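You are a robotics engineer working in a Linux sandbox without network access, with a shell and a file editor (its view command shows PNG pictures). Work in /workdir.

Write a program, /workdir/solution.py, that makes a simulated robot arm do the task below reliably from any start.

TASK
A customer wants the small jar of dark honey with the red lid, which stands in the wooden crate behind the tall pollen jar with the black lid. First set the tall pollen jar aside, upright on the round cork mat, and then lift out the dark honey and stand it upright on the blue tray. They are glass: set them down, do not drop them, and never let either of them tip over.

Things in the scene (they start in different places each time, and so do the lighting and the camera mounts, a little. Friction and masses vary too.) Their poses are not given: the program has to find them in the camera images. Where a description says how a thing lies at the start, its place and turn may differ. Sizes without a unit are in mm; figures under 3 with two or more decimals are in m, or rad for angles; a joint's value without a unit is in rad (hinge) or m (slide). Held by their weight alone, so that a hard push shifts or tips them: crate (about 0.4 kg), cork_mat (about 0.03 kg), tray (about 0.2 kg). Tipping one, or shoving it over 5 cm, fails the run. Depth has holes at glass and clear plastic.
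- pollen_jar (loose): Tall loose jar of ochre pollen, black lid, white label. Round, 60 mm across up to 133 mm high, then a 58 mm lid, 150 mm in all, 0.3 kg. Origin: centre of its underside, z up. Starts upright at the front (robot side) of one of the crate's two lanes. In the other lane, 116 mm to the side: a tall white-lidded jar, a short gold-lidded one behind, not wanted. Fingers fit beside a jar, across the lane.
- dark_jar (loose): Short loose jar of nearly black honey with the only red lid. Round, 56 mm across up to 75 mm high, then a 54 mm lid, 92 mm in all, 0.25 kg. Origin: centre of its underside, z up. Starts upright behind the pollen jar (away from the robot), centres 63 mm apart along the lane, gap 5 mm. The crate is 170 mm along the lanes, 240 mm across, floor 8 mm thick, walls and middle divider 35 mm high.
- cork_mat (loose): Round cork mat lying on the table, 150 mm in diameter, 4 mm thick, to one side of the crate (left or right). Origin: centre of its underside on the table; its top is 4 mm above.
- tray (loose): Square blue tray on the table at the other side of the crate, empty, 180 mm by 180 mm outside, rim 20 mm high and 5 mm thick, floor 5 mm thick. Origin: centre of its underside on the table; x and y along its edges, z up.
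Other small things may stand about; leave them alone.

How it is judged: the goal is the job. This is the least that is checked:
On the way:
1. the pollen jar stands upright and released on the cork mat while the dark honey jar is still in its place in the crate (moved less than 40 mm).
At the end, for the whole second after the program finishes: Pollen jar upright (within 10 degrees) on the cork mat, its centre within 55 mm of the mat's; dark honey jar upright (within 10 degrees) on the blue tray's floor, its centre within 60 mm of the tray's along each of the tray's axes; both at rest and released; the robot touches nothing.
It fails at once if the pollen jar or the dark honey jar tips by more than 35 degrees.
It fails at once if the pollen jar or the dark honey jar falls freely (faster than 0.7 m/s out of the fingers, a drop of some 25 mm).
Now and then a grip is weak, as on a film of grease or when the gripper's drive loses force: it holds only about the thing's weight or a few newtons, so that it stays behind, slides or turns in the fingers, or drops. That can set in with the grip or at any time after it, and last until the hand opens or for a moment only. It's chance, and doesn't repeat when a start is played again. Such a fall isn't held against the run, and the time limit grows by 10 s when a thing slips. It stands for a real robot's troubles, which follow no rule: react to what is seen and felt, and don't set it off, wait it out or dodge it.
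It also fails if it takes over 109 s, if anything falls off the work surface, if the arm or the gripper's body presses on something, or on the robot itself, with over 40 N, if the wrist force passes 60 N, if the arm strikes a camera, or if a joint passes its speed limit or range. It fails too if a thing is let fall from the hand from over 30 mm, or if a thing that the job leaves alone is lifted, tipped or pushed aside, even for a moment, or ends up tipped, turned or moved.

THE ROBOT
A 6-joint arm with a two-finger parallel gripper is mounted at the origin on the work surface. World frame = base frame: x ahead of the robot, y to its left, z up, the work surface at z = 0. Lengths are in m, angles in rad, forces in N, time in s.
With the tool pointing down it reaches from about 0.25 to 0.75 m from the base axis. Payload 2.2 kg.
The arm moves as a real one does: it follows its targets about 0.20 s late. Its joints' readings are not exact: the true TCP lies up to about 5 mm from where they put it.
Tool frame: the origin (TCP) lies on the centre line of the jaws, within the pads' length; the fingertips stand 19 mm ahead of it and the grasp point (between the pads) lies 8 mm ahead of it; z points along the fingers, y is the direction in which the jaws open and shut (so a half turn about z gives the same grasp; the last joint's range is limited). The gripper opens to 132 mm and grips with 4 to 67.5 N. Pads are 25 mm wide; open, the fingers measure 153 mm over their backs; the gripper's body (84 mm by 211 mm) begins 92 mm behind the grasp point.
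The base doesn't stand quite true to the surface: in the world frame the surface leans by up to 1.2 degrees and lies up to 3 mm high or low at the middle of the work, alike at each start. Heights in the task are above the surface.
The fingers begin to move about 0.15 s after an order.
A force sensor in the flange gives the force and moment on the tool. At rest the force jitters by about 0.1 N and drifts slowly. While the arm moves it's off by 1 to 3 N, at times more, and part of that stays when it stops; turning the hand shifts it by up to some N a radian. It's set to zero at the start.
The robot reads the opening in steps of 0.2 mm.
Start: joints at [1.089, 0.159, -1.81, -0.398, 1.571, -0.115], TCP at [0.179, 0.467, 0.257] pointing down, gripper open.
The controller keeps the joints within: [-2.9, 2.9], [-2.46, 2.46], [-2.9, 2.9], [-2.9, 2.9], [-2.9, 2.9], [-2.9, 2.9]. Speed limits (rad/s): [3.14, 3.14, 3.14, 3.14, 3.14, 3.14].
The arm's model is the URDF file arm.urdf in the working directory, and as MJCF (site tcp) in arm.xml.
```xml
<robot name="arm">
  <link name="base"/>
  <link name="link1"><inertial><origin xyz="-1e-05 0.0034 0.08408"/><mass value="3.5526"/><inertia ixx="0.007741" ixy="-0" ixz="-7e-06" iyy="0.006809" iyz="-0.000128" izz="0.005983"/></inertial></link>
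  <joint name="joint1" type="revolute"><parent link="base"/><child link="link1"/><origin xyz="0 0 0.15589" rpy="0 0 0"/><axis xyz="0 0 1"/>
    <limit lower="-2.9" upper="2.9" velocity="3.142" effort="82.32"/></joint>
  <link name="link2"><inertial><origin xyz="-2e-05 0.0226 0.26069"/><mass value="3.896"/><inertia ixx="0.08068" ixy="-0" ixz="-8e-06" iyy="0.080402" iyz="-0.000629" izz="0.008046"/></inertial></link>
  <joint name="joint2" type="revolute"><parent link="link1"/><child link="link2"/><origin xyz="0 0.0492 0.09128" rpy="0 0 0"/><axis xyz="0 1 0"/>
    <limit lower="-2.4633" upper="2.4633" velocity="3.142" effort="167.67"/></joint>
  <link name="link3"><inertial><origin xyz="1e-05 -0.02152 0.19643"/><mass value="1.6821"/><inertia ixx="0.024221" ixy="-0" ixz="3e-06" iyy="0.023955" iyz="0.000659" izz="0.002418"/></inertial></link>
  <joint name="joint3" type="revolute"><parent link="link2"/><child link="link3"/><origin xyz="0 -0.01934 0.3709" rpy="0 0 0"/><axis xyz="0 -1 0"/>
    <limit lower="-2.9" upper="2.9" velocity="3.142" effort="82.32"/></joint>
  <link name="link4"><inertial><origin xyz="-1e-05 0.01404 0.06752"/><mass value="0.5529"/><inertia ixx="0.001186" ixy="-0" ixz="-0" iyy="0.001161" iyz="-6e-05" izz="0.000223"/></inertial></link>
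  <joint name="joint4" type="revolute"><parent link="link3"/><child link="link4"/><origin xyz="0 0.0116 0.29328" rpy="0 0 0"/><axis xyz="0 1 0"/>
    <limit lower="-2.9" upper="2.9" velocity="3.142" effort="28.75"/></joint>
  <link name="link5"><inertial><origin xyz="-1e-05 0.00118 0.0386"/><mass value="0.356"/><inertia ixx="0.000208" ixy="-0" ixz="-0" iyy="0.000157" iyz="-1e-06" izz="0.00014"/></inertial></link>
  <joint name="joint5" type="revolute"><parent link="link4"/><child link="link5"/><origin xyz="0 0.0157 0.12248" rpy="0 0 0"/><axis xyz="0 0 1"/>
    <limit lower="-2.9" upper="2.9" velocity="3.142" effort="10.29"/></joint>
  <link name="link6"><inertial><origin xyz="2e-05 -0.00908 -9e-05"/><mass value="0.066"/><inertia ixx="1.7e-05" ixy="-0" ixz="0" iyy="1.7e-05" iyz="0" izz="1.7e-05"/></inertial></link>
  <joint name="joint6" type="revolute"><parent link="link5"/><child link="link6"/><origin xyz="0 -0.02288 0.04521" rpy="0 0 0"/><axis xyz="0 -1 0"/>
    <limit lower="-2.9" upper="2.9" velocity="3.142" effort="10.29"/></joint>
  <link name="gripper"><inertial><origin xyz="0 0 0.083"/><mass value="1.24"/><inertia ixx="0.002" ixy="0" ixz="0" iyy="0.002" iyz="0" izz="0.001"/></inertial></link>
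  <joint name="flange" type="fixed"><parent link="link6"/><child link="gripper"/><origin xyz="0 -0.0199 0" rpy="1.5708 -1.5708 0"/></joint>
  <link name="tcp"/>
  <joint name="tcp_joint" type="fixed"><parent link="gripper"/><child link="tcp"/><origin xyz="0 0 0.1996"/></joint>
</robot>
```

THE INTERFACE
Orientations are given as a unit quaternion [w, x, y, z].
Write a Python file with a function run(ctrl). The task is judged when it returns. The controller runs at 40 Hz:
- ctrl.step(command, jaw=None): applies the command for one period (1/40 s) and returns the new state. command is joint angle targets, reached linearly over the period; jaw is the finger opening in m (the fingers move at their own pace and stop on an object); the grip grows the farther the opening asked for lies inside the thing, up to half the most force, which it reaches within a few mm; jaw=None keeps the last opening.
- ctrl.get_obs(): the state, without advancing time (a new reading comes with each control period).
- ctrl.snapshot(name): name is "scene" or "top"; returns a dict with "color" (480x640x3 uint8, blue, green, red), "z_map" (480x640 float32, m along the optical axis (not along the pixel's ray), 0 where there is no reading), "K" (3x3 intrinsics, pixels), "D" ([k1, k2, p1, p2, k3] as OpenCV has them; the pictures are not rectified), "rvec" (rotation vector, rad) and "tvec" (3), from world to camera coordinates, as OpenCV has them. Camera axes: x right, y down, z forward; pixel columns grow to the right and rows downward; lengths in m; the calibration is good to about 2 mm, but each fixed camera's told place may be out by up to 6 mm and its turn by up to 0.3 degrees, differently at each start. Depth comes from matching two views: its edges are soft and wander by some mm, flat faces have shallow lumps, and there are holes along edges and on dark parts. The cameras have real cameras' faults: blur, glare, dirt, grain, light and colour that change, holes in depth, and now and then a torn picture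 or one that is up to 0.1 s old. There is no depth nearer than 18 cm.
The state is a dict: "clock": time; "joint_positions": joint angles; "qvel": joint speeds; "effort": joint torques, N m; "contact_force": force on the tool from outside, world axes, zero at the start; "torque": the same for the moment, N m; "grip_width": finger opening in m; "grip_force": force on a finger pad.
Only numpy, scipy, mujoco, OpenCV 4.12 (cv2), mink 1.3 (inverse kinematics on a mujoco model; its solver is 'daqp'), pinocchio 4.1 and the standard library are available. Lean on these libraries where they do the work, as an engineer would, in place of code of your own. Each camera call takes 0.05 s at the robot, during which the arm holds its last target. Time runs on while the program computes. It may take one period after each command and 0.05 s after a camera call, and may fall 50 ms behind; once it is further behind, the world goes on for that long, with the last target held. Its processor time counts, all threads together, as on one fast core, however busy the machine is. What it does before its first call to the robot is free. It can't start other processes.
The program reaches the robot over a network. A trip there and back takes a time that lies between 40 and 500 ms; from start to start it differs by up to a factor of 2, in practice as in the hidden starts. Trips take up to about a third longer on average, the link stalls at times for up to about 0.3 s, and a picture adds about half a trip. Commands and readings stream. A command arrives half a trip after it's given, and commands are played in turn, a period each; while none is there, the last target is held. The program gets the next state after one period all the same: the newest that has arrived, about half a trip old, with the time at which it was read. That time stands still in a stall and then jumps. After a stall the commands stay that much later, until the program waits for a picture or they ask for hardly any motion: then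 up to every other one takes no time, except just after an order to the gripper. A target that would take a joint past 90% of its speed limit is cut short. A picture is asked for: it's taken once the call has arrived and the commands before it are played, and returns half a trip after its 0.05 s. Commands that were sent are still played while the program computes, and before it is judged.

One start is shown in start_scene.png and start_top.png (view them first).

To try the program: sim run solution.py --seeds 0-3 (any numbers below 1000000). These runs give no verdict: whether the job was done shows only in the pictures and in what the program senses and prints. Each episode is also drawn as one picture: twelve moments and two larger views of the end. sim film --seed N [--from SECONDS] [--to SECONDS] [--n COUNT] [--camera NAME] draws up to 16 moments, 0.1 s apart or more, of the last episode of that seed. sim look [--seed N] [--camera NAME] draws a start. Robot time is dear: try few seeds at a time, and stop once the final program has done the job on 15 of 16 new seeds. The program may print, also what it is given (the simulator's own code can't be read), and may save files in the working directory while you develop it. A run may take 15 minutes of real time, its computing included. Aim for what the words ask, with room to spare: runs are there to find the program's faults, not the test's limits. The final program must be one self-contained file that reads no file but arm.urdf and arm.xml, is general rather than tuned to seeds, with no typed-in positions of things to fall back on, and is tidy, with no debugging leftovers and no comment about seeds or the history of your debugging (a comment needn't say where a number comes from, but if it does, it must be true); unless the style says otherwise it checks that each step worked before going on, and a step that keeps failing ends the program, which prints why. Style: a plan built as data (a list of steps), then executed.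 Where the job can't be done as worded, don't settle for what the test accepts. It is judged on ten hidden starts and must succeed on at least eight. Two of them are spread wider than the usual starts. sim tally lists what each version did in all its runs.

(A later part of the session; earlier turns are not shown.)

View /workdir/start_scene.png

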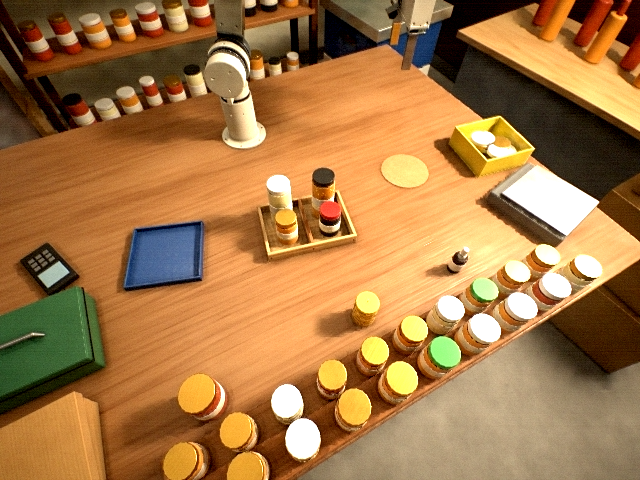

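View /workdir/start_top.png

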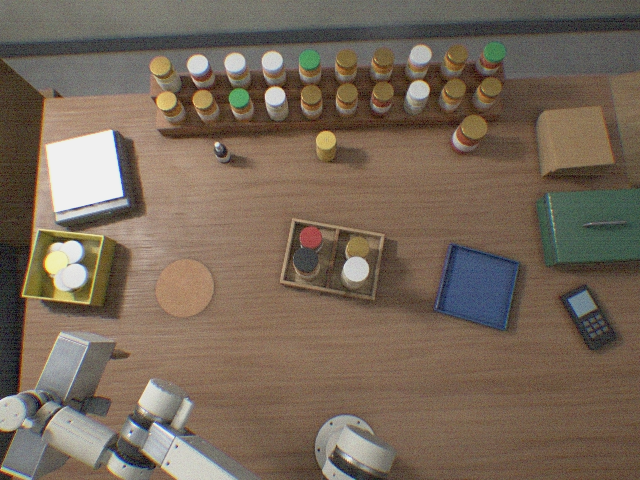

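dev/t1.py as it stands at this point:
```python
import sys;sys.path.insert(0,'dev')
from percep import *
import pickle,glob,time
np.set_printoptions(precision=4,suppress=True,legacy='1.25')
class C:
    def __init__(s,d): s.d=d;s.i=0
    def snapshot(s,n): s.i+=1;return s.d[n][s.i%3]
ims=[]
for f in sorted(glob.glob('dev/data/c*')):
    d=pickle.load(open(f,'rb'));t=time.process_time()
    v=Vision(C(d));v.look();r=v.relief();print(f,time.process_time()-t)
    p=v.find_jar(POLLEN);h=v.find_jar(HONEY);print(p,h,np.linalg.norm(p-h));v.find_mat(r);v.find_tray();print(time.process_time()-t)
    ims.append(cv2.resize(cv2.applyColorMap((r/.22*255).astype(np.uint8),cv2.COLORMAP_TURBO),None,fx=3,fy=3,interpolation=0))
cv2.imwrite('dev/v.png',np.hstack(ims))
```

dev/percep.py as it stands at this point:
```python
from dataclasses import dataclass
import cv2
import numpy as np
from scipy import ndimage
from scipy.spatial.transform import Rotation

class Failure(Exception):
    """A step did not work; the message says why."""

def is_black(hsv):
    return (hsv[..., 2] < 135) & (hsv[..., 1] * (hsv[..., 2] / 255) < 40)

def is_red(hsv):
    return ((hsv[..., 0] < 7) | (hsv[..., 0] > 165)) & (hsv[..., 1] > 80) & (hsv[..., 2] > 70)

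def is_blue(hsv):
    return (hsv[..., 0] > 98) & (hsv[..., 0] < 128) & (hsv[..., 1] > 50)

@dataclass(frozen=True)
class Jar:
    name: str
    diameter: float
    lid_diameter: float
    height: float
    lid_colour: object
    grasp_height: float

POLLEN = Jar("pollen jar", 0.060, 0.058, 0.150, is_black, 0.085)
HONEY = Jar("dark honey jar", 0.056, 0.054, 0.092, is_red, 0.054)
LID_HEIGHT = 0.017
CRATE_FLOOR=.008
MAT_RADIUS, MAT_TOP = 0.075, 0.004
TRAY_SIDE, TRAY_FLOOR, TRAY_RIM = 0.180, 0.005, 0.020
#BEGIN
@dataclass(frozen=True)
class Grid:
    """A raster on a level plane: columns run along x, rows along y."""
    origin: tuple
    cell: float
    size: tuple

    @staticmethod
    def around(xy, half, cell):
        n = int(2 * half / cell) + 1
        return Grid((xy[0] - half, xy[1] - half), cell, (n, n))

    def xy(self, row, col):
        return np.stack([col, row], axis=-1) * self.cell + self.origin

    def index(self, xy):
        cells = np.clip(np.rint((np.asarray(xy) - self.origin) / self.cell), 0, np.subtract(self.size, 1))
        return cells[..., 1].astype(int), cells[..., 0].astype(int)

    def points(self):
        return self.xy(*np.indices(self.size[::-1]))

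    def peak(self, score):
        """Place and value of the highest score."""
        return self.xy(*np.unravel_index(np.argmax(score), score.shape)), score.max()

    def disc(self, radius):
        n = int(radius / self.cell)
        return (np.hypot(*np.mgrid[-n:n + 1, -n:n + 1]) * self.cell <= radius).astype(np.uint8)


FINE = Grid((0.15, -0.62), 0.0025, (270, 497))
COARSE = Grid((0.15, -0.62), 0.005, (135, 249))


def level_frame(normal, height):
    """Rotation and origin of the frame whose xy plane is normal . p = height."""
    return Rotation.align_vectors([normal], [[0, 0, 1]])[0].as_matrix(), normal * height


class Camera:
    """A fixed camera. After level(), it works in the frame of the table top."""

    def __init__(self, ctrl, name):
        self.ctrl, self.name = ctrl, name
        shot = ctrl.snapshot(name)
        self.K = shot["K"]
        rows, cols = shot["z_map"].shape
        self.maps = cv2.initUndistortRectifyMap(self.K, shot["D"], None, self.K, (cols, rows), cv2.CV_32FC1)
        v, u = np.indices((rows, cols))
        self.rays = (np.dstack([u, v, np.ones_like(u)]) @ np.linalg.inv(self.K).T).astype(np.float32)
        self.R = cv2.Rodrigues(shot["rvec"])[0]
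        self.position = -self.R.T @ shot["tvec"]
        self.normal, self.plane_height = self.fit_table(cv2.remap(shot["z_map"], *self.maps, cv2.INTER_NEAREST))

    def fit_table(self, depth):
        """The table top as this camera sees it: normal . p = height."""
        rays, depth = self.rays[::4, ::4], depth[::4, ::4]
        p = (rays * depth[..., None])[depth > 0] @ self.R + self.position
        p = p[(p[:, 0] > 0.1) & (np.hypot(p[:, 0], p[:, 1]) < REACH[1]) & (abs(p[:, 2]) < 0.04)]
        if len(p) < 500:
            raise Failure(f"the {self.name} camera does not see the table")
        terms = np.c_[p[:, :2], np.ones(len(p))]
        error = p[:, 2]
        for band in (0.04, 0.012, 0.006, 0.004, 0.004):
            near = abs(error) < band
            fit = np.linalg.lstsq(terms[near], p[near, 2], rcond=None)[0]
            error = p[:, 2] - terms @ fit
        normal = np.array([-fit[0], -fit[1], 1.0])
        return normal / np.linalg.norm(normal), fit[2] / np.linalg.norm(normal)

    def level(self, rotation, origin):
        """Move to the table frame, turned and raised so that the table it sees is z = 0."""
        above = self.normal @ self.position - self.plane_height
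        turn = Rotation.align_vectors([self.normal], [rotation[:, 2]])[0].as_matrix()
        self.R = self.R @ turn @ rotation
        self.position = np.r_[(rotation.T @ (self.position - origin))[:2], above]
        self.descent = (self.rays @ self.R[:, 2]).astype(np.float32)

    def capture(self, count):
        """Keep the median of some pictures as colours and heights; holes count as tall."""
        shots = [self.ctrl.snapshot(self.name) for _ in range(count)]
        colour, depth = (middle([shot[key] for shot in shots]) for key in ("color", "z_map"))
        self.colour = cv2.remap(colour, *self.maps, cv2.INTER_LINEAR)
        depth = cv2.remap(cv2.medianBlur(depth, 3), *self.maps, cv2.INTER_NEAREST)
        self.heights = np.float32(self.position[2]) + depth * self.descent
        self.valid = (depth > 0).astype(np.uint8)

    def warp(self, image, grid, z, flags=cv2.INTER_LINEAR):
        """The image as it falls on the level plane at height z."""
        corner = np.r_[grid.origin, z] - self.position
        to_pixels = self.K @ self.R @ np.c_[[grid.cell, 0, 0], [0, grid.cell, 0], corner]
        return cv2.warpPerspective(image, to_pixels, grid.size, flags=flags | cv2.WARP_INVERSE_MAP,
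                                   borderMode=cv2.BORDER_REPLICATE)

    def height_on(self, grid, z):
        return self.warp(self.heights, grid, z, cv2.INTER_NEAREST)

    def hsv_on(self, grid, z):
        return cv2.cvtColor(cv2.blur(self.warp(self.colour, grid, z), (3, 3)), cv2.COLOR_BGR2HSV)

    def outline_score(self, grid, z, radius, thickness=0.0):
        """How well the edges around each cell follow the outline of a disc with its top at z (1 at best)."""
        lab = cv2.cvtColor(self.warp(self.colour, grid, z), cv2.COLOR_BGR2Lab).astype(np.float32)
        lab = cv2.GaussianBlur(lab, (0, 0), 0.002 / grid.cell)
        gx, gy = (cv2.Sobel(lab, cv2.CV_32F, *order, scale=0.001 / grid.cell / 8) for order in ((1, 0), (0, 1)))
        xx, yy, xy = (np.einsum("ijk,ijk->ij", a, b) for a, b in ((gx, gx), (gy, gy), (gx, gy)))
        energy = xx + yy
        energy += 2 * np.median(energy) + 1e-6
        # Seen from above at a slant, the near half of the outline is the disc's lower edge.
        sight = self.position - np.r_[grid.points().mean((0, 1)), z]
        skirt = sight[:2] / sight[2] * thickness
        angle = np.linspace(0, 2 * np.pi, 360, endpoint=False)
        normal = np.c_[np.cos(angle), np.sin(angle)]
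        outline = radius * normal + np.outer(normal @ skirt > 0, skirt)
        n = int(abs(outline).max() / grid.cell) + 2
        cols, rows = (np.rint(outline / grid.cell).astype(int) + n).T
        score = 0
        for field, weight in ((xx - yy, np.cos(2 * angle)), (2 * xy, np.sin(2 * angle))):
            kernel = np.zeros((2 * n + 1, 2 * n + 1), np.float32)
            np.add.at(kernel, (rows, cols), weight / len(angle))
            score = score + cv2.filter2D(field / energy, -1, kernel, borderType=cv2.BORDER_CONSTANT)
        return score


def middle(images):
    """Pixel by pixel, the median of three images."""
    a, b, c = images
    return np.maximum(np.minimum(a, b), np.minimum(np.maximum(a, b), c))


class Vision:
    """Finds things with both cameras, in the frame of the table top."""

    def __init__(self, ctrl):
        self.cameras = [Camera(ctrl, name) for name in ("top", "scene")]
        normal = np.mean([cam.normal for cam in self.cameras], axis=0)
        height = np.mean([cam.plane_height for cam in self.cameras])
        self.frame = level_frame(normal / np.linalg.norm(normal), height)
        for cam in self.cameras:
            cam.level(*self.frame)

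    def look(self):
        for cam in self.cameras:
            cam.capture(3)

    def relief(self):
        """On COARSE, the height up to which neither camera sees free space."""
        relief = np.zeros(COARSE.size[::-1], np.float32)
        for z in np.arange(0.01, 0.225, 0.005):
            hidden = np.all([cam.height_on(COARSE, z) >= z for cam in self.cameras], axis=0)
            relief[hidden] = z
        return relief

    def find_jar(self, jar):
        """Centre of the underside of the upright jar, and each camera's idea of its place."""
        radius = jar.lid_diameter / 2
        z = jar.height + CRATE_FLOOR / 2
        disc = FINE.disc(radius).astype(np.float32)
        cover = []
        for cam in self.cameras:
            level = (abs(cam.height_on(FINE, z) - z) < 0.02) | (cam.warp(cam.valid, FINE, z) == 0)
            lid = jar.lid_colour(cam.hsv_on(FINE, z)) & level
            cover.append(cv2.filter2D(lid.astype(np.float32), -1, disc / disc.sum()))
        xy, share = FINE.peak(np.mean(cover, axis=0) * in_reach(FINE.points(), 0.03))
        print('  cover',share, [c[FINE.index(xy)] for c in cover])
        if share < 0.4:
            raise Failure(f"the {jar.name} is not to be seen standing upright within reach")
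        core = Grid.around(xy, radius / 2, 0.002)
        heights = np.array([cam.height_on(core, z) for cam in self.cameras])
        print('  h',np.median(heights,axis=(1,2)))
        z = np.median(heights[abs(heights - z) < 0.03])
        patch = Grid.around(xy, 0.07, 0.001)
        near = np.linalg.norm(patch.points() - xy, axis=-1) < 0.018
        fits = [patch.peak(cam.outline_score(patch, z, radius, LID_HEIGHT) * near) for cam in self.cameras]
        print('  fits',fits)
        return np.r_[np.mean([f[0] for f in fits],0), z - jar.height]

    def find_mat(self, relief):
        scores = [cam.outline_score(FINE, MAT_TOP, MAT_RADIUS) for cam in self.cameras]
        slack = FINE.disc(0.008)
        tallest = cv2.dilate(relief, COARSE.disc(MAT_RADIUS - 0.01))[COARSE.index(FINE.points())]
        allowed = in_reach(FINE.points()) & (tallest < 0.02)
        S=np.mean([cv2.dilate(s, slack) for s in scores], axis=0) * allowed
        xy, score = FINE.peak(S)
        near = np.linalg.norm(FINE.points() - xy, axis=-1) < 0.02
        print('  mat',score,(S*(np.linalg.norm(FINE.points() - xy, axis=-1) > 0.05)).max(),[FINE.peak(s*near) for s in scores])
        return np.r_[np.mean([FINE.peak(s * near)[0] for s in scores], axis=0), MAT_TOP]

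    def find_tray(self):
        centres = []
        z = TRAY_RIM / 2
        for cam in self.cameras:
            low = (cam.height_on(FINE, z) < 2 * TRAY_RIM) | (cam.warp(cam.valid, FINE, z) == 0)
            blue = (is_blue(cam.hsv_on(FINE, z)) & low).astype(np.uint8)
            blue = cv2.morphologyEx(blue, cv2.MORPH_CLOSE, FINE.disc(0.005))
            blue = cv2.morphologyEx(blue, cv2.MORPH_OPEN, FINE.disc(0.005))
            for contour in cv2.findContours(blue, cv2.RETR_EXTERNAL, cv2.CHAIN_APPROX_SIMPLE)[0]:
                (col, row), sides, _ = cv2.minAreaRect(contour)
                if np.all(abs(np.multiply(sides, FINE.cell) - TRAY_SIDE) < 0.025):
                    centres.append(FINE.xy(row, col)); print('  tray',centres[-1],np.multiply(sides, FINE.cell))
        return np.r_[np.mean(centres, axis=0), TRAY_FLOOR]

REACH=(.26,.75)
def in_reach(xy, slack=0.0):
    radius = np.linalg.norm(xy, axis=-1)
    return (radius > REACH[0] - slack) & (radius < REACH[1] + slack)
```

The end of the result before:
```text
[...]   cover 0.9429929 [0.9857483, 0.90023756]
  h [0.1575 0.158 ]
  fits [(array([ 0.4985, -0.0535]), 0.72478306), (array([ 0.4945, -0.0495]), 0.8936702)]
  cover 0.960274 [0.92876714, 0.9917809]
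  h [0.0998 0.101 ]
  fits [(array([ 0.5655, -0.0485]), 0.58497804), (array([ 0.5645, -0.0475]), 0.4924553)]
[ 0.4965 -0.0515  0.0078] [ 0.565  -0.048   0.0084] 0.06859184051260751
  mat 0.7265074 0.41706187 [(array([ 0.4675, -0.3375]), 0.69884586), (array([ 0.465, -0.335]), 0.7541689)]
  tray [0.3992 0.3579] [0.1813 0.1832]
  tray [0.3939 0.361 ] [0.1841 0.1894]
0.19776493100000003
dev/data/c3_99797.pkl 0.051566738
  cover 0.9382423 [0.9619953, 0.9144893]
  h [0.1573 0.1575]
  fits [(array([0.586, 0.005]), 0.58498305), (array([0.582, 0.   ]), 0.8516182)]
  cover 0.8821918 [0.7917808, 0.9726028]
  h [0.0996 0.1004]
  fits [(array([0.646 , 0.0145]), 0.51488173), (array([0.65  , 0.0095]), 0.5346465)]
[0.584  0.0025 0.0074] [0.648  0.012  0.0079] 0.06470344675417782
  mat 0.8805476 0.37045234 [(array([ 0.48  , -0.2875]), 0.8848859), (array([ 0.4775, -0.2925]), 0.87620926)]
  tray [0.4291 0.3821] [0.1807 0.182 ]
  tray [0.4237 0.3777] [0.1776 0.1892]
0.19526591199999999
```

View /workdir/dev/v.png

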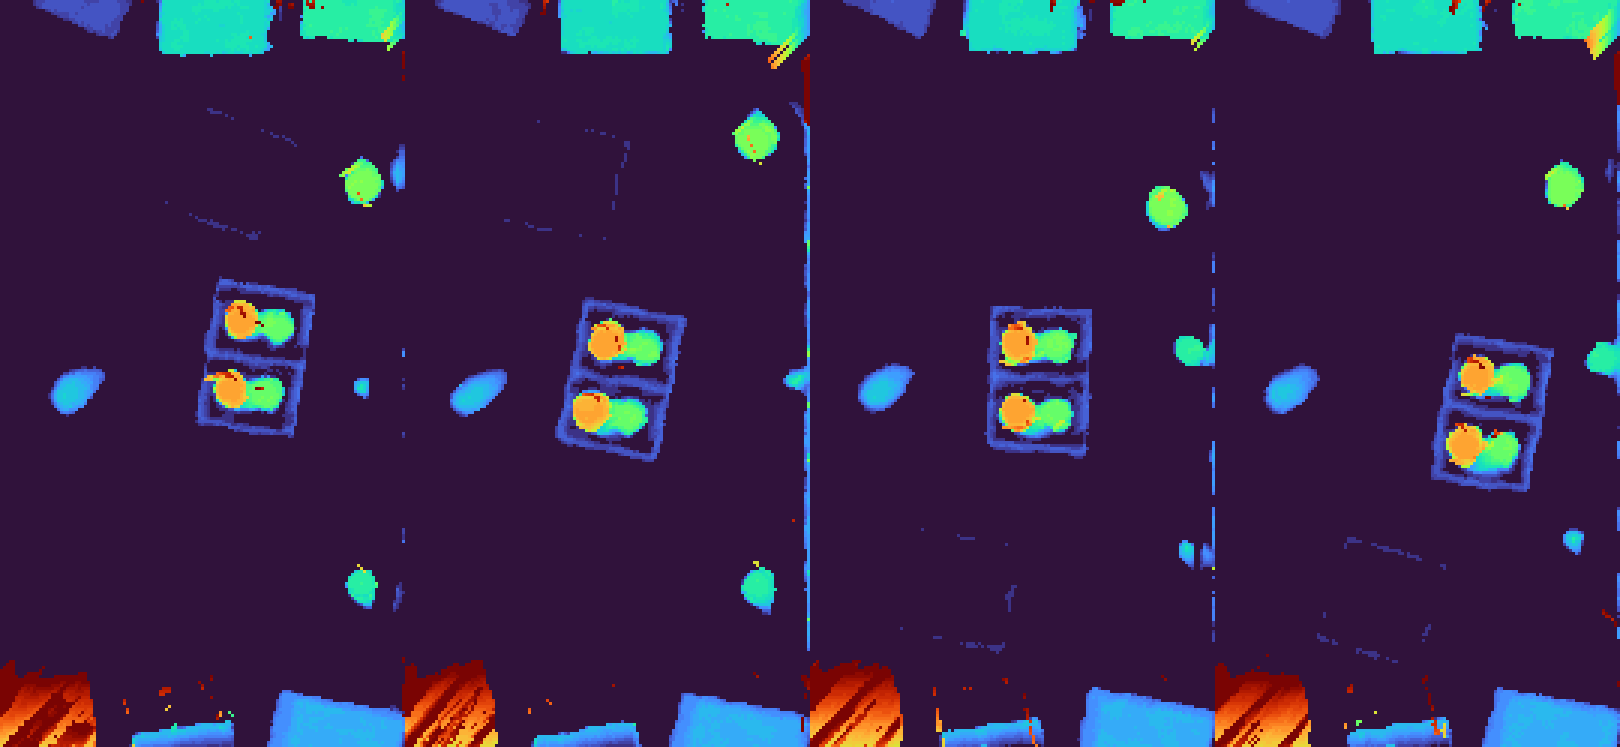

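```bash
cd /workdir; cat > dev/t2.py <<'E'
import sys;sys.path.insert(0,'dev')
from percep import *
import pickle,glob,time,io,contextlib
class C:
    def __init__(s,d): s.d=d;s.i=0
    def snapshot(s,n): s.i+=1;return s.d[n][s.i%3]
rows=[]
for f in sorted(glob.glob('dev/data/c*')):
    d=pickle.load(open(f,'rb'));v=Vision(C(d));v.look();row=[]
    for j in (POLLEN,HONEY):
        with contextlib.redirect_stdout(io.StringIO()): p=v.find_jar(j)
        g=Grid.around(p[:2],.06,.0006)
        for c in v.cameras:
            z=p[2]+j.height
            im=c.warp(c.colour,g,z);m=j.lid_colour(c.hsv_on(g,z))
            row+= [im,np.dstack([m*255]*3).astype(np.uint8)]
    rows.append(np.hstack(row))
cv2.imwrite('dev/v.png',np.vstack(rows))
E
python dev/t2.py
```

View /workdir/dev/v.png

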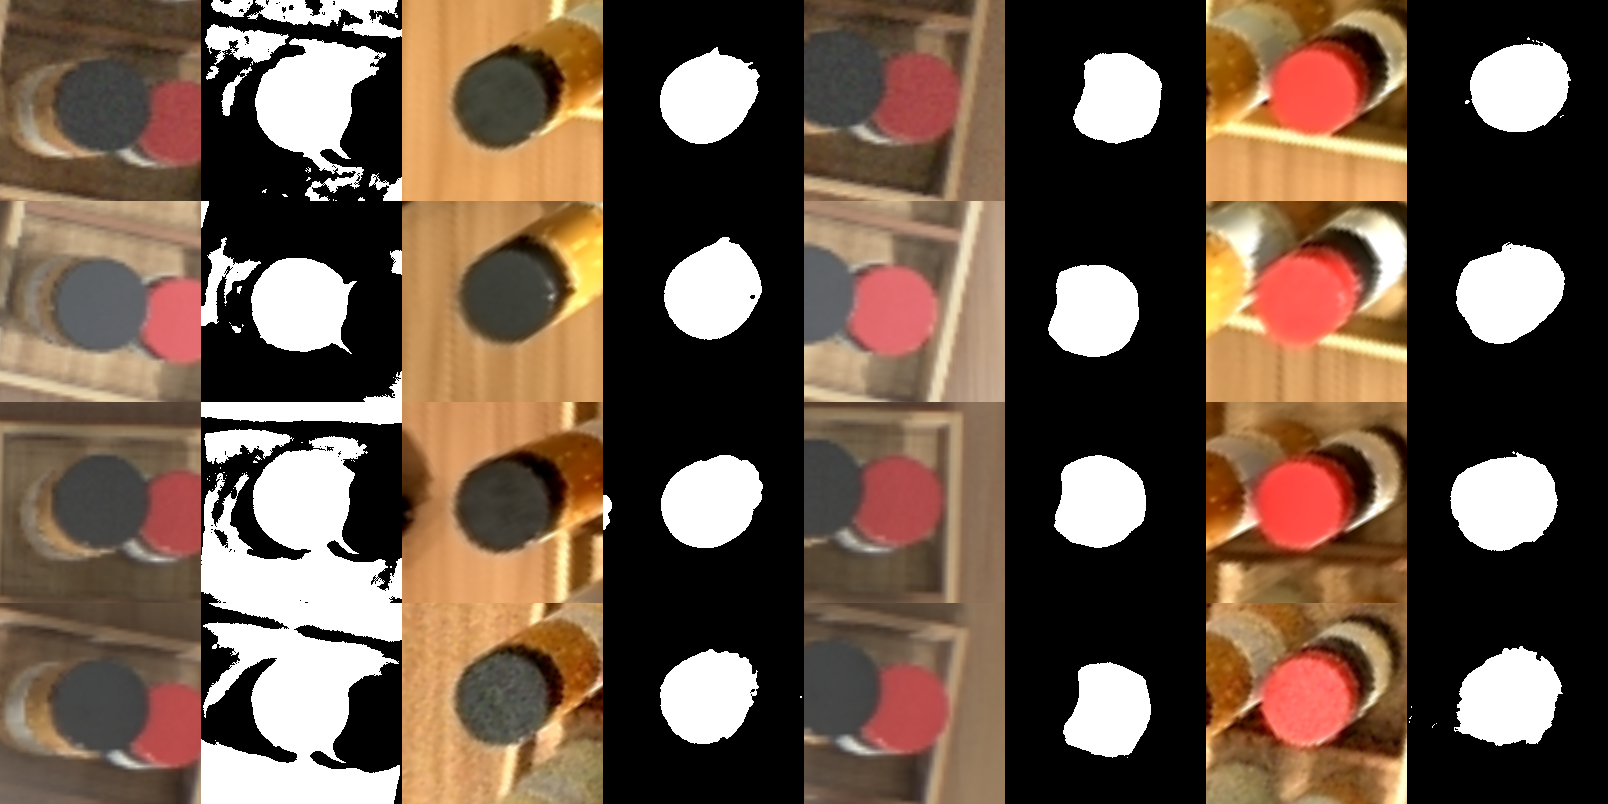

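```bash
cd /workdir; python - <<'E'
s=open('dev/percep.py').read()
a=s.index('    def outline_score');b=s.index('def middle')
s=s[:a]+'''    def lab_on(self, grid, z):
        lab = cv2.cvtColor(self.warp(self.colour, grid, z), cv2.COLOR_BGR2Lab).astype(np.float32)
        return cv2.GaussianBlur(lab, (0, 0), 0.002 / grid.cell)

    def circle_score(self, grid, z, radius):
        """How well the edges around each cell, however faint, follow a circle at height z (1 at best)."""
        gx, gy = gradients(self.lab_on(grid, z))
        xx, yy, xy = (np.einsum("ijk,ijk->ij", a, b) for a, b in ((gx, gx), (gy, gy), (gx, gy)))
        energy = xx + yy + 2 * np.median(xx + yy) + 1e-6
        outline = radius * np.c_[np.cos(AROUND), np.sin(AROUND)] / grid.cell
        return (mean_along((xx - yy) / energy, outline, np.cos(2 * AROUND))
                + mean_along(2 * xy / energy, outline, np.sin(2 * AROUND)))

    def fit_lid(self, xy, z, radius):
        """Centre of the lid near xy whose top is at z, from where its colour ends."""
        patch = Grid.around(xy, 0.07, 0.001)
        distance = np.linalg.norm(patch.points() - xy, axis=-1)
        lab = self.lab_on(patch, z) * np.float32([0.3, 1, 1])
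        gx, gy = gradients(np.linalg.norm(lab - np.median(lab[distance < radius / 2], axis=0), axis=-1))
        soften = np.sqrt(np.hypot(gx, gy)) + 1e-6
        # Seen at a slant, the near half of the outline is the lid's lower edge.
        sight = self.position - np.r_[xy, z]
        skirt = sight[:2] / sight[2] * LID_HEIGHT
        normal = np.c_[np.cos(AROUND), np.sin(AROUND)]
        outline = (radius * normal + np.outer(normal @ skirt > 0, skirt)) / patch.cell
        score = mean_along(gx / soften, outline, normal[:, 0]) + mean_along(gy / soften, outline, normal[:, 1])
        return patch.peak(score * (distance < 0.018))


AROUND = np.linspace(0, 2 * np.pi, 360, endpoint=False)


def gradients(image):
    return cv2.Sobel(image, cv2.CV_32F, 1, 0), cv2.Sobel(image, cv2.CV_32F, 0, 1)


def mean_along(field, outline, weights):
    """For each cell, the weighted mean of the field along the outline (in cells) laid around it."""
    n = int(abs(outline).max()) + 2
    cols, rows = (np.rint(outline).astype(int) + n).T
    kernel = np.zeros((2 * n + 1, 2 * n + 1), np.float32)
    np.add.at(kernel, (rows, cols), weights / len(weights))
    return cv2.filter2D(field, -1, kernel, borderType=cv2.BORDER_CONSTANT)


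'''+s[b:]
a=s.index('        patch = Grid.around(xy, 0.07, 0.001)\n        near');b=s.index("        print('  fits'")
s=s[:a]+'        fits = [cam.fit_lid(xy, z, radius) for cam in self.cameras]\n'+s[b:]
s=s.replace('cam.outline_score','cam.circle_score')
open('dev/percep.py','w').write(s)
E
python dev/t1.py | grep -v -e cover -e ' h ' -e tray
```

```text
dev/data/c0_99111.pkl 0.17528317299999996
  fits [(array([0.5345, 0.025 ]), 4.646408), (array([0.5275, 0.023 ]), 6.072994)]
  fits [(array([0.598 , 0.0355]), 4.545086), (array([0.591 , 0.0325]), 6.4625673)]
[0.531  0.024  0.0072] [0.5945 0.034  0.0079] 0.06428702046192437
  mat 0.9052157 0.36934894 [(array([0.4825, 0.3275]), 0.901205), (array([0.4775, 0.325 ]), 0.90922636)]
0.36617142
dev/data/c1_99157.pkl 0.04531376300000001
  fits [(array([0.4575, 0.0605]), 5.0927052), (array([0.4555, 0.0565]), 5.578927)]
  fits [(array([0.5235, 0.0725]), 5.8337755), (array([0.5225, 0.0665]), 6.320135)]
[0.4565 0.0585 0.0069] [0.523  0.0695 0.0083] 0.06741756339219439
  mat 0.9359733 0.38621336 [(array([0.375 , 0.3775]), 0.9291371), (array([0.3775, 0.375 ]), 0.94280946)]
0.15553024299999985
dev/data/c2_99754.pkl 0.04482478999999984
  fits [(array([ 0.4995, -0.0535]), 4.758668), (array([ 0.4945, -0.0495]), 6.1079907)]
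  fits [(array([ 0.5635, -0.0495]), 5.1404104), (array([ 0.5585, -0.0445]), 6.5422683)]
[ 0.497  -0.0515  0.0078] [ 0.561  -0.047   0.0084] 0.06416066228544548
  mat 0.72650766 0.41706198 [(array([ 0.4675, -0.3375]), 0.69884634), (array([ 0.465, -0.335]), 0.754169)]
0.154413656
dev/data/c3_99797.pkl 0.03561638900000008
  fits [(array([0.587, 0.003]), 4.618932), (array([0.583, 0.   ]), 5.851988)]
  fits [(array([0.65  , 0.0155]), 4.3289833), (array([0.646 , 0.0125]), 6.106308)]
[0.585  0.0015 0.0074] [0.648  0.014  0.0079] 0.06423033568237606
  mat 0.8805476 0.3704523 [(array([ 0.48  , -0.2875]), 0.8848859), (array([ 0.4775, -0.2925]), 0.87620926)]
0.143526649
```

```bash
cd /workdir; python - <<'E'
p=open('dev/percep.py').read()
vis=p[p.index('#BEGIN')+7:p.index('    def relief(self)')]
head='''"""Set the pollen jar aside on the cork mat, then stand the dark honey on the blue tray.

The job is the list PLAN at the end of this file; run() executes it. Positions are in
the frame of the table top (z = 0 on the surface), in metres. A hand pose is
(x, y, z, yaw): the grasp point, and the direction in which the jaws open.
"""
from dataclasses import dataclass
from typing import Callable

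import cv2
import mink
import mujoco
import numpy as np
from scipy import ndimage, sparse
from scipy.sparse.csgraph import dijkstra
from scipy.spatial.transform import Rotation

cv2.setNumThreads(1)


class Failure(Exception):
    """A step did not work; the message says why."""


# ------------------------------------------------------------------ things and robot

def is_black(hsv):
    return (hsv[..., 2] < 150) & (hsv[..., 1] * (hsv[..., 2] / 255) < 40)


def is_red(hsv):
    return ((hsv[..., 0] < 7) | (hsv[..., 0] > 165)) & (hsv[..., 1] > 60) & (hsv[..., 2] > 60)


def is_blue(hsv):
    return (hsv[..., 0] > 95) & (hsv[..., 0] < 130) & (hsv[..., 1] > 40)


@dataclass(frozen=True)
class Jar:
    name: str
    diameter: float
    lid_diameter: float
    height: float
    lid_colour: Callable
    grasp_height: float  # above the underside: on the glass, above the centre of mass


POLLEN = Jar("pollen jar", 0.060, 0.058, 0.150, is_black, 0.085)
HONEY = Jar("dark honey jar", 0.056, 0.054, 0.092, is_red, 0.054)
LID_HEIGHT = 0.017
CRATE_FLOOR, CRATE_WALL = 0.008, 0.035
MAT_RADIUS, MAT_TOP = 0.075, 0.004
TRAY_SIDE, TRAY_FLOOR, TRAY_RIM = 0.180, 0.005, 0.020

PERIOD = 1 / 40
REACH = (0.26, 0.75)
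TCP_TO_GRASP, GRASP_TO_TIP, GRASP_TO_BODY = 0.008, 0.011, 0.092
PAD_WIDTH, FINGER_THICKNESS = 0.025, 0.0105
BODY_SIZE = (0.211, 0.084)

JAW_PLAY = 0.020  # between each open finger and the jar
SQUEEZE = 0.010  # how far inside the jar the jaws are told to go
TRAVEL_HEIGHT = 0.215  # of the empty hand, which then clears the tall jars
CARRY_LEVELS = CRATE_WALL + np.array([0.015, 0.03, 0.05, 0.085, 0.145])  # of a jar's underside
LOOKOUT = (0.17, 0.46, 0.27)  # here, or mirrored in y, the hand hides nothing from the cameras
ATTEMPTS = 4


def in_reach(xy, slack=0.0):
    radius = np.linalg.norm(xy, axis=-1)
    return (radius > REACH[0] - slack) & (radius < REACH[1] + slack)


# ---------------------------------------------------------------------------- vision

'''
rest='''    def relief(self):
        """On COARSE, the height up to which neither camera sees free space."""
        relief = np.zeros(COARSE.size[::-1], np.float32)
        for z in np.arange(0.01, 0.18, 0.005):
            relief[np.all([cam.height_on(COARSE, z) >= z for cam in self.cameras], axis=0)] = z
        return cv2.medianBlur(relief, 3)

    def find_jar(self, jar):
        """Centre of the underside of the upright jar."""
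        radius = jar.lid_diameter / 2
        z = jar.height + CRATE_FLOOR / 2
        disc = FINE.disc(radius).astype(np.float32)
        cover = []
        for cam in self.cameras:
            level = (abs(cam.height_on(FINE, z) - z) < 0.02) | (cam.warp(cam.valid, FINE, z) == 0)
            lid = jar.lid_colour(cam.hsv_on(FINE, z)) & level
            cover.append(cv2.filter2D(lid.astype(np.float32), -1, disc / disc.sum()))
        xy, share = FINE.peak(np.mean(cover, axis=0) * in_reach(FINE.points(), 0.03))
        heights = np.array([cam.height_on(Grid.around(xy, radius / 2, 0.002), z) for cam in self.cameras])
        heights = heights[abs(heights - z) < 0.03]
        if share < 0.4 or heights.size == 0:
            raise Failure(f"the {jar.name} is not to be seen standing upright within reach")
        top = np.median(heights)
        fits = [cam.fit_lid(xy, top, radius)[0] for cam, seen in zip(self.cameras, cover)
                if seen[FINE.index(xy)] > 0.4]
        return np.r_[np.mean(fits, axis=0), top - jar.height]

    def find_mat(self):
        """Centre of the top of the mat: a flat circle of the right size."""
        scores = [cam.circle_score(FINE, MAT_TOP, MAT_RADIUS) for cam in self.cameras]
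        tallest = cv2.dilate(self.relief(), COARSE.disc(MAT_RADIUS - 0.01))[COARSE.index(FINE.points())]
        allowed = in_reach(FINE.points()) & (tallest < 0.02)
        xy, score = FINE.peak(np.mean([cv2.dilate(s, FINE.disc(0.008)) for s in scores], axis=0) * allowed)
        if score < 0.42:
            raise Failure("the cork mat is not to be seen")
        near = np.linalg.norm(FINE.points() - xy, axis=-1) < 0.015
        return np.r_[np.mean([FINE.peak(s * near)[0] for s in scores], axis=0), MAT_TOP]

    def find_tray(self):
        """Centre of the floor of the tray: a low blue square of the right size."""
        centres = []
        z = TRAY_RIM / 2
        for cam in self.cameras:
            low = (cam.height_on(FINE, z) < 2 * TRAY_RIM) | (cam.warp(cam.valid, FINE, z) == 0)
            blue = (is_blue(cam.hsv_on(FINE, z)) & low).astype(np.uint8)
            for operation in (cv2.MORPH_CLOSE, cv2.MORPH_OPEN):
                blue = cv2.morphologyEx(blue, operation, FINE.disc(0.005))
            for contour in cv2.findContours(blue, cv2.RETR_EXTERNAL, cv2.CHAIN_APPROX_SIMPLE)[0]:
                (col, row), sides, _ = cv2.minAreaRect(contour)
                centre = FINE.xy(row, col)
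                if np.all(abs(np.multiply(sides, FINE.cell) - TRAY_SIDE) < 0.025) and in_reach(centre):
                    centres.append(centre)
        if not centres or np.ptp(centres, axis=0).max() > 0.03:
            raise Failure("the blue tray is not to be seen")
        return np.r_[np.mean(centres, axis=0), TRAY_FLOOR]


# -------------------------------------------------------------------------- planning

def without(relief, xy, jar):
    """The relief with the jar at xy taken out."""
    return relief * (np.linalg.norm(COARSE.points() - xy, axis=-1) > jar.diameter / 2 + 0.012)


def clear_yaw(relief, base, jar, wanted):
    """The jaw direction nearest to the wanted one that leaves the open hand room around a jar at base."""
    z = base[2] + jar.grasp_height
    offsets = COARSE.points() - base[:2]
    nearby = np.linalg.norm(offsets, axis=-1) < BODY_SIZE[0]
    fingers = (jar.diameter / 2 + JAW_PLAY + FINGER_THICKNESS / 2, FINGER_THICKNESS, PAD_WIDTH, z - GRASP_TO_TIP)
    body = (0.0, *BODY_SIZE, z + GRASP_TO_BODY)
    turns = np.radians(np.arange(-90, 90, 3))
    along = np.c_[np.cos(wanted + turns), np.sin(wanted + turns)]
    room = np.full(len(turns), 0.04)
    for (centre, length, width, underside), margin in ((fingers, 0.01), (body, 0.02)):
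        points = offsets[nearby & (relief > underside - margin)].T
        beyond_end = abs(abs(along @ points) - centre) - length / 2
        beyond_side = abs(along[:, ::-1] * (-1, 1) @ points) - width / 2
        gaps = np.hypot(beyond_end.clip(0), beyond_side.clip(0))
        room = np.minimum(room, gaps.min(axis=1, initial=np.inf))
    if room.max() < 0.008:
        raise Failure(f"there is no room for the hand around the {jar.name}")
    good = turns[room >= min(0.6 * room.max(), 0.02) if room.max() < 0.04 else room >= 0.035]
    return wanted + good[np.argmin(abs(good))]


def distance_to(mask):
    return ndimage.distance_transform_edt(~mask) * COARSE.cell


def cheapest_path(cost, start, goal):
    """The smoothed way across a map on COARSE with the least summed cost."""
    ids = np.arange(cost.size).reshape(cost.shape)
    rows, cols = cost.shape
    edges = []
    for down, right in ((0, 1), (1, 0), (1, 1), (1, -1), (1, 2), (1, -2), (2, 1), (2, -1)):
        a = ids[:rows - down, 2:cols - 2].ravel()
        b = a + down * cols + right
        edges.append((np.hypot(down, right) * (cost.flat[a] + cost.flat[b]), a, b))
    weights, a, b = map(np.concatenate, zip(*edges))
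    graph = sparse.csr_matrix((weights, (a, b)), shape=(cost.size, cost.size))
    _, onward = dijkstra(graph, directed=False, indices=ids[COARSE.index(goal)], return_predecessors=True)
    nodes = [ids[COARSE.index(start)]]
    while onward[nodes[-1]] >= 0:
        nodes.append(onward[nodes[-1]])
    path = np.vstack([start, COARSE.xy(*np.unravel_index(nodes, cost.shape))[1:-1], goal])
    return np.vstack([start, ndimage.gaussian_filter1d(path, 2, axis=0, mode="nearest"), goal])


def carry_route(relief, jar, start, goal):
    """Points for the jar's underside: as low as the things on the way allow, around those that are tall."""
    radius = jar.diameter / 2
    from_start = np.linalg.norm(COARSE.points() - start[:2], axis=-1)
    for level in CARRY_LEVELS:
        tips = level + jar.grasp_height - GRASP_TO_TIP
        room = np.minimum(distance_to(relief > level - 0.014) - radius,
                          distance_to(relief > tips - 0.015) - np.hypot(radius + FINGER_THICKNESS, PAD_WIDTH / 2))
        room = np.where(in_reach(COARSE.points()), room, -radius)
        uneven = distance_to(relief > 0.012) < radius
        cost = 1 + uneven + 30 * ((0.035 - room).clip(0) / 0.035) ** 3
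        path = cheapest_path(cost, start[:2], goal[:2])
        cells = COARSE.index(path)
        # The jar may start closer to a neighbour than it is allowed to pass one.
        needed = np.minimum(0.015, room[cells][0] - COARSE.cell + from_start[cells] / 2)
        if np.all(room[cells] >= needed):
            return np.c_[path, np.full(len(path), level)]
    raise Failure(f"there is no free way for the {jar.name}")


# ---------------------------------------------------------------------------- motion

class Arm:
    """Moves the hand, pointing down at the table, along paths of poses."""

    def __init__(self, ctrl, model, frame):
        self.ctrl = ctrl
        self.rotation, self.origin = frame
        self.obs = ctrl.get_obs()
        self.commanded = mink.Configuration(model, self.obs["joint_positions"])
        self.measured = mink.Configuration(model)
        self.task = mink.FrameTask("tcp", "site", position_cost=1.0, orientation_cost=0.3)
        self.limits = [mink.ConfigurationLimit(model)]
        self.pose = self.measured_pose(near_yaw=0.0)
        self.straight_yaw = self.pose[3] - self.commanded.q[0] - self.commanded.q[5] * ROLL_SIGN

    def measured_pose(self, near_yaw=None):
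        self.measured.update(self.obs["joint_positions"])
        tcp = self.measured.get_transform_frame_to_world("tcp", "site")
        axes = self.rotation.T @ tcp.rotation().as_matrix()
        point = self.rotation.T @ (tcp.translation() - self.origin) + TCP_TO_GRASP * axes[:, 2]
        yaw = np.arctan2(axes[1, 1], axes[0, 1])
        return np.r_[point, np.unwrap([self.pose[3] if near_yaw is None else near_yaw, yaw])[1]]

    def easy_yaw(self, yaw, xy):
        """Of the yaws that give the same grasp at xy, the one nearest the middle of the last joint's range."""
        middle = self.straight_yaw + np.arctan2(xy[1], xy[0])
        return np.unwrap([middle, yaw], period=np.pi)[1]

    @property
    def force(self):
        return self.rotation.T @ self.obs["contact_force"]

    def step(self, pose, jaw=None):
        cos, sin = np.cos(pose[3]), np.sin(pose[3])
        axes = self.rotation @ np.array([[-sin, cos, 0], [cos, sin, 0], [0, 0, -1]])
        tcp = self.rotation @ pose[:3] + self.origin - TCP_TO_GRASP * axes[:, 2]
        self.task.set_target(mink.SE3.from_rotation_and_translation(mink.SO3.from_matrix(axes), tcp))
        for _ in range(2):
            velocity = mink.solve_ik(self.commanded, [self.task], PERIOD, "daqp", damping=1e-5, limits=self.limits)
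            self.commanded.integrate_inplace(velocity, PERIOD)
        self.pose = np.array(pose)
        self.obs = self.ctrl.step(self.commanded.q.copy(), jaw)

    def follow(self, poses, speed, jaw=None, until=None, ramp=0.4):
        """Pass through the poses. Stops early and returns True when until() holds."""
        poses = np.vstack([self.pose, poses])
        legs = np.diff(poses, axis=0)
        seconds = np.maximum(np.linalg.norm(legs[:, :3], axis=1) / speed, abs(legs[:, 3]) / TURN_SPEED)
        times = np.r_[0, np.cumsum(seconds + 1e-6)]
        width = int(ramp / PERIOD)
        ticks = np.arange(-width, times[-1] / PERIOD + width + 1) * PERIOD
        window = np.hanning(width + 2)[1:-1]
        track = [np.convolve(np.interp(ticks, times, axis), window / window.sum(), "valid") for axis in poses.T]
        for pose in np.transpose(track):
            self.step(pose, jaw)
            if until and until():
                return True
        return False

    def hold(self, seconds, jaw=None, until=None):
        """Stand still. Stops early and returns True when until() holds."""
        for _ in range(round(seconds / PERIOD)):
            self.step(self.pose, jaw)
            if until and until():
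                return True
        return False

    def arrived(self):
        error = abs(self.measured_pose() - self.pose)
        return error[:3].max() < 0.0015 and error[3] < 0.01 and abs(self.obs["qvel"]).max() < 0.02

    def move(self, poses, speed, jaw=None, until=None):
        """Like follow(), and waits for the arm to get there."""
        if self.follow(poses, speed, jaw, until):
            return True
        if not self.hold(2.5, until=lambda: self.arrived() or (until and until())):
            raise Failure("the arm does not reach its target")
        return bool(until and until())

    def at_height(self, z):
        return np.r_[self.pose[:2], z, self.pose[3]]

    def rest_force(self):
        samples = []
        for _ in range(8):
            self.step(self.pose)
            samples.append(self.force)
        return np.mean(samples, axis=0)

    def travel(self, goal, jaw=None):
        """Take the empty hand to the goal in an arc about the base, above everything."""
        ends = np.array([self.pose, goal])
        polar = np.c_[np.hypot(ends[:, 0], ends[:, 1]), np.arctan2(ends[:, 1], ends[:, 0]), ends[:, 2:]]
        radius, bearing, z, yaw = np.linspace(*polar, 30).T
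        self.move(np.c_[radius * np.cos(bearing), radius * np.sin(bearing), z, yaw], 0.4, jaw)


ROLL_SIGN = -1
TURN_SPEED = 1.0


# ----------------------------------------------------------------------------- steps

class Job:
    """The steps of the plan, and what they know about the scene."""

    def __init__(self, ctrl):
        model = mujoco.MjModel.from_xml_path("arm.xml")
        self.vision = Vision(ctrl)
        self.arm = Arm(ctrl, model, self.vision.frame)
        self.vision.look()
        self.spots = {"mat": self.vision.find_mat(), "tray": self.vision.find_tray()}

    def look(self):
        arm = self.arm
        x, y, z = LOOKOUT
        y = np.copysign(y, arm.pose[1])
        arm.follow([arm.at_height(TRAVEL_HEIGHT)], 0.15)
        arm.travel([x, y, z, arm.easy_yaw(arm.pose[3], (x, y))])
        self.vision.look()

    def transfer(self, jar, spot):
        arm, v = self.arm, self.vision
        base = v.find_jar(jar); goal = self.spots[spot]
        relief = without(v.relief(), base[:2], jar)
        if jar is POLLEN:
            lane = v.find_jar(HONEY) - base
            yaw = np.arctan2(lane[1], lane[0]) + np.pi / 2
        else:
            yaw = np.arctan2(base[1], base[0]) + np.pi / 2
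        y0 = yaw
        yaw = arm.easy_yaw(clear_yaw(relief, base, jar, yaw), base)
        route = carry_route(relief, jar, base, goal)
        print(jar.name, base, goal, np.degrees([y0, yaw]), route[0, 2], arm.obs['clock'])
        g = jar.grasp_height
        arm.travel([*base[:2], TRAVEL_HEIGHT, yaw], jar.diameter + 2 * JAW_PLAY)
        arm.move([arm.at_height(base[2] + g)], 0.1)
        arm.rest_force()
        for w in np.arange(jar.diameter + 2 * JAW_PLAY, jar.diameter - SQUEEZE, -0.03 * PERIOD):
            arm.step(arm.pose, w)
        arm.hold(0.8)
        arm.move([arm.at_height(route[0, 2] + g)], 0.05)
        arm.rest_force()
        arm.move(np.c_[route + (0, 0, g), np.full(len(route), yaw)], 0.1)
        arm.move([arm.at_height(goal[2] + g + 0.012)], 0.04)
        f = arm.rest_force()
        hit = arm.follow([arm.at_height(goal[2] + g - 0.012)], 0.006, until=lambda: arm.force[2] - f[2] > 2.0)
        print('contact', hit, arm.measured_pose()[2] - g - goal[2], arm.obs['clock'])
        arm.move([arm.at_height(arm.measured_pose()[2])], 0.02)
        arm.hold(0.5)
        arm.hold(1.0, jar.diameter + 2 * JAW_PLAY)
        self.look()
        print('placed', v.find_jar(jar) - goal, arm.obs['clock'])


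def run(ctrl):
    job = Job(ctrl)
    job.transfer(POLLEN, "mat")
    job.transfer(HONEY, "tray")
'''
open('solution.py','w').write(head+vis+rest)
E
cat > dev/wrap.py <<'E'
# appended to a copy of solution.py: records everything the robot sees
_run=run
def run(ctrl):
    import pickle,time,os,traceback
    np.set_printoptions(precision=4,suppress=True)
    log=[];shots=[]
    class L:
        def step(s,q,jaw=None):
            o=ctrl.step(q,jaw);log.append((np.array(q),jaw,o));return o
        def get_obs(s): return ctrl.get_obs()
        def snapshot(s,n):
            r=ctrl.snapshot(n);shots.append((n,len(log),r));return r
    try: _run(L())
    finally:
        tag='%d'%(int(time.time()*100)%10**8)
        print('LOG',tag)
        pickle.dump((log,shots),open('/workdir/dev/data/r%s.pkl'%tag,'wb'))
E
cat > dev/go.sh <<'E'
cd /workdir; cat solution.py dev/wrap.py > dev/logged.py; sim run dev/logged.py --seeds $1
E
python - <<'E'
import sys;sys.path.insert(0,'/workdir')
from solution import *
import pickle,glob,time
np.set_printoptions(precision=4,suppress=True)
class C:
    def __init__(s,d): s.d=d;s.i=0;s.o=dict(d['obs']);s.qs=[]
    def snapshot(s,n): s.i+=1;return s.d[n][s.i%3]
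    def get_obs(s): return s.o
    def step(s,q,j=None): s.o=dict(s.o,joint_positions=q,clock=s.o['clock']+PERIOD);s.qs.append(q);return s.o
for f in sorted(glob.glob('dev/data/c*')):
    c=C(pickle.load(open(f,'rb')));t=time.process_time();j=Job(c);a=j.arm;print(a.pose,a.straight_yaw)
    j.transfer(POLLEN,'mat');q=np.array(c.qs);print(q.min(0),q.max(0),abs(np.diff(q,axis=0)).max(0)*40,time.process_time()-t)
    q0=a.commanded.q.copy();a.move([a.pose+[0,0,0,.3]],.1);print(a.commanded.q-q0)
E
```

```text
[ 0.1776  0.4664  0.2464 -0.3668] -1.5708050296445872
pollen jar [0.531  0.024  0.0072] [0.48   0.3263 0.004 ] [ 98.9495 -81.0505] 0.05 0.0
contact False -0.012000000000000021 17.700000000000063
placed [ 0.051  -0.3023  0.0032] 22.424999999999795
[-0.063   0.1135 -2.0328 -0.8873  1.5708 -0.2192] [ 1.0939  0.6247 -1.5966 -0.319   1.5764  0.9377] [0.784  0.3477 0.2866 0.4653 0.0045 0.7129] 0.4388987809999999
[ 0.   0.  -0.  -0.  -0.  -0.3]
[ 0.1769  0.4668  0.2489 -0.3668] -1.5708067093188194
pollen jar [0.4565 0.0585 0.0069] [0.3762 0.3763 0.004 ] [ 99.3924 -80.6076] 0.05 0.0
contact False -0.011999999999999855 18.175000000000036
placed [ 0.0803 -0.3178  0.0029] 22.624999999999783
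[-0.0066  0.0929 -2.3927 -1.0154  1.5726 -0.1706] [ 1.0906  0.5445 -1.7756 -0.3277  1.5796  0.9266] [0.8538 0.3284 0.3133 0.5018 0.0073 0.7322] 0.3105228200000001
[ 0.   0.  -0.  -0.  -0.  -0.3]
[ 0.1769  0.4652  0.2485 -0.3668] -1.570822434467929
pollen jar [ 0.497  -0.0515  0.0078] [ 0.4662 -0.3362  0.004 ] [ 94.022 -85.978] 0.05 0.0
contact False -0.01199999999999998 17.450000000000077
placed [0.0308 0.2847 0.0038] 22.14999999999981
[-1.3233  0.1085 -2.0706 -0.9379  1.5609 -1.3935] [ 1.0866  0.6132 -1.6168 -0.3198  1.5765 -0.1175] [0.7947 0.3513 0.27   0.4691 0.0078 0.7624] 0.2936418969999999
[-0.  -0.  -0.  -0.   0.  -0.3]
[ 0.1762  0.4665  0.2395 -0.3668] -1.5708183379040879
pollen jar [0.585  0.0015 0.0074] [ 0.4788 -0.29    0.004 ] [101.2225 -78.7775] 0.05 0.0
contact False -0.011999999999999896 17.75000000000006
placed [0.1062 0.2915 0.0034] 22.52499999999979
[-1.3215  0.1128 -1.8592 -0.8576  1.5597 -1.5174] [ 1.084   0.5983 -1.5566 -0.2952  1.5815 -0.1201] [0.7747 0.2925 0.2809 0.4797 0.0079 0.7748] 0.2891742890000002
[-0.  -0.   0.   0.   0.  -0.3]
```

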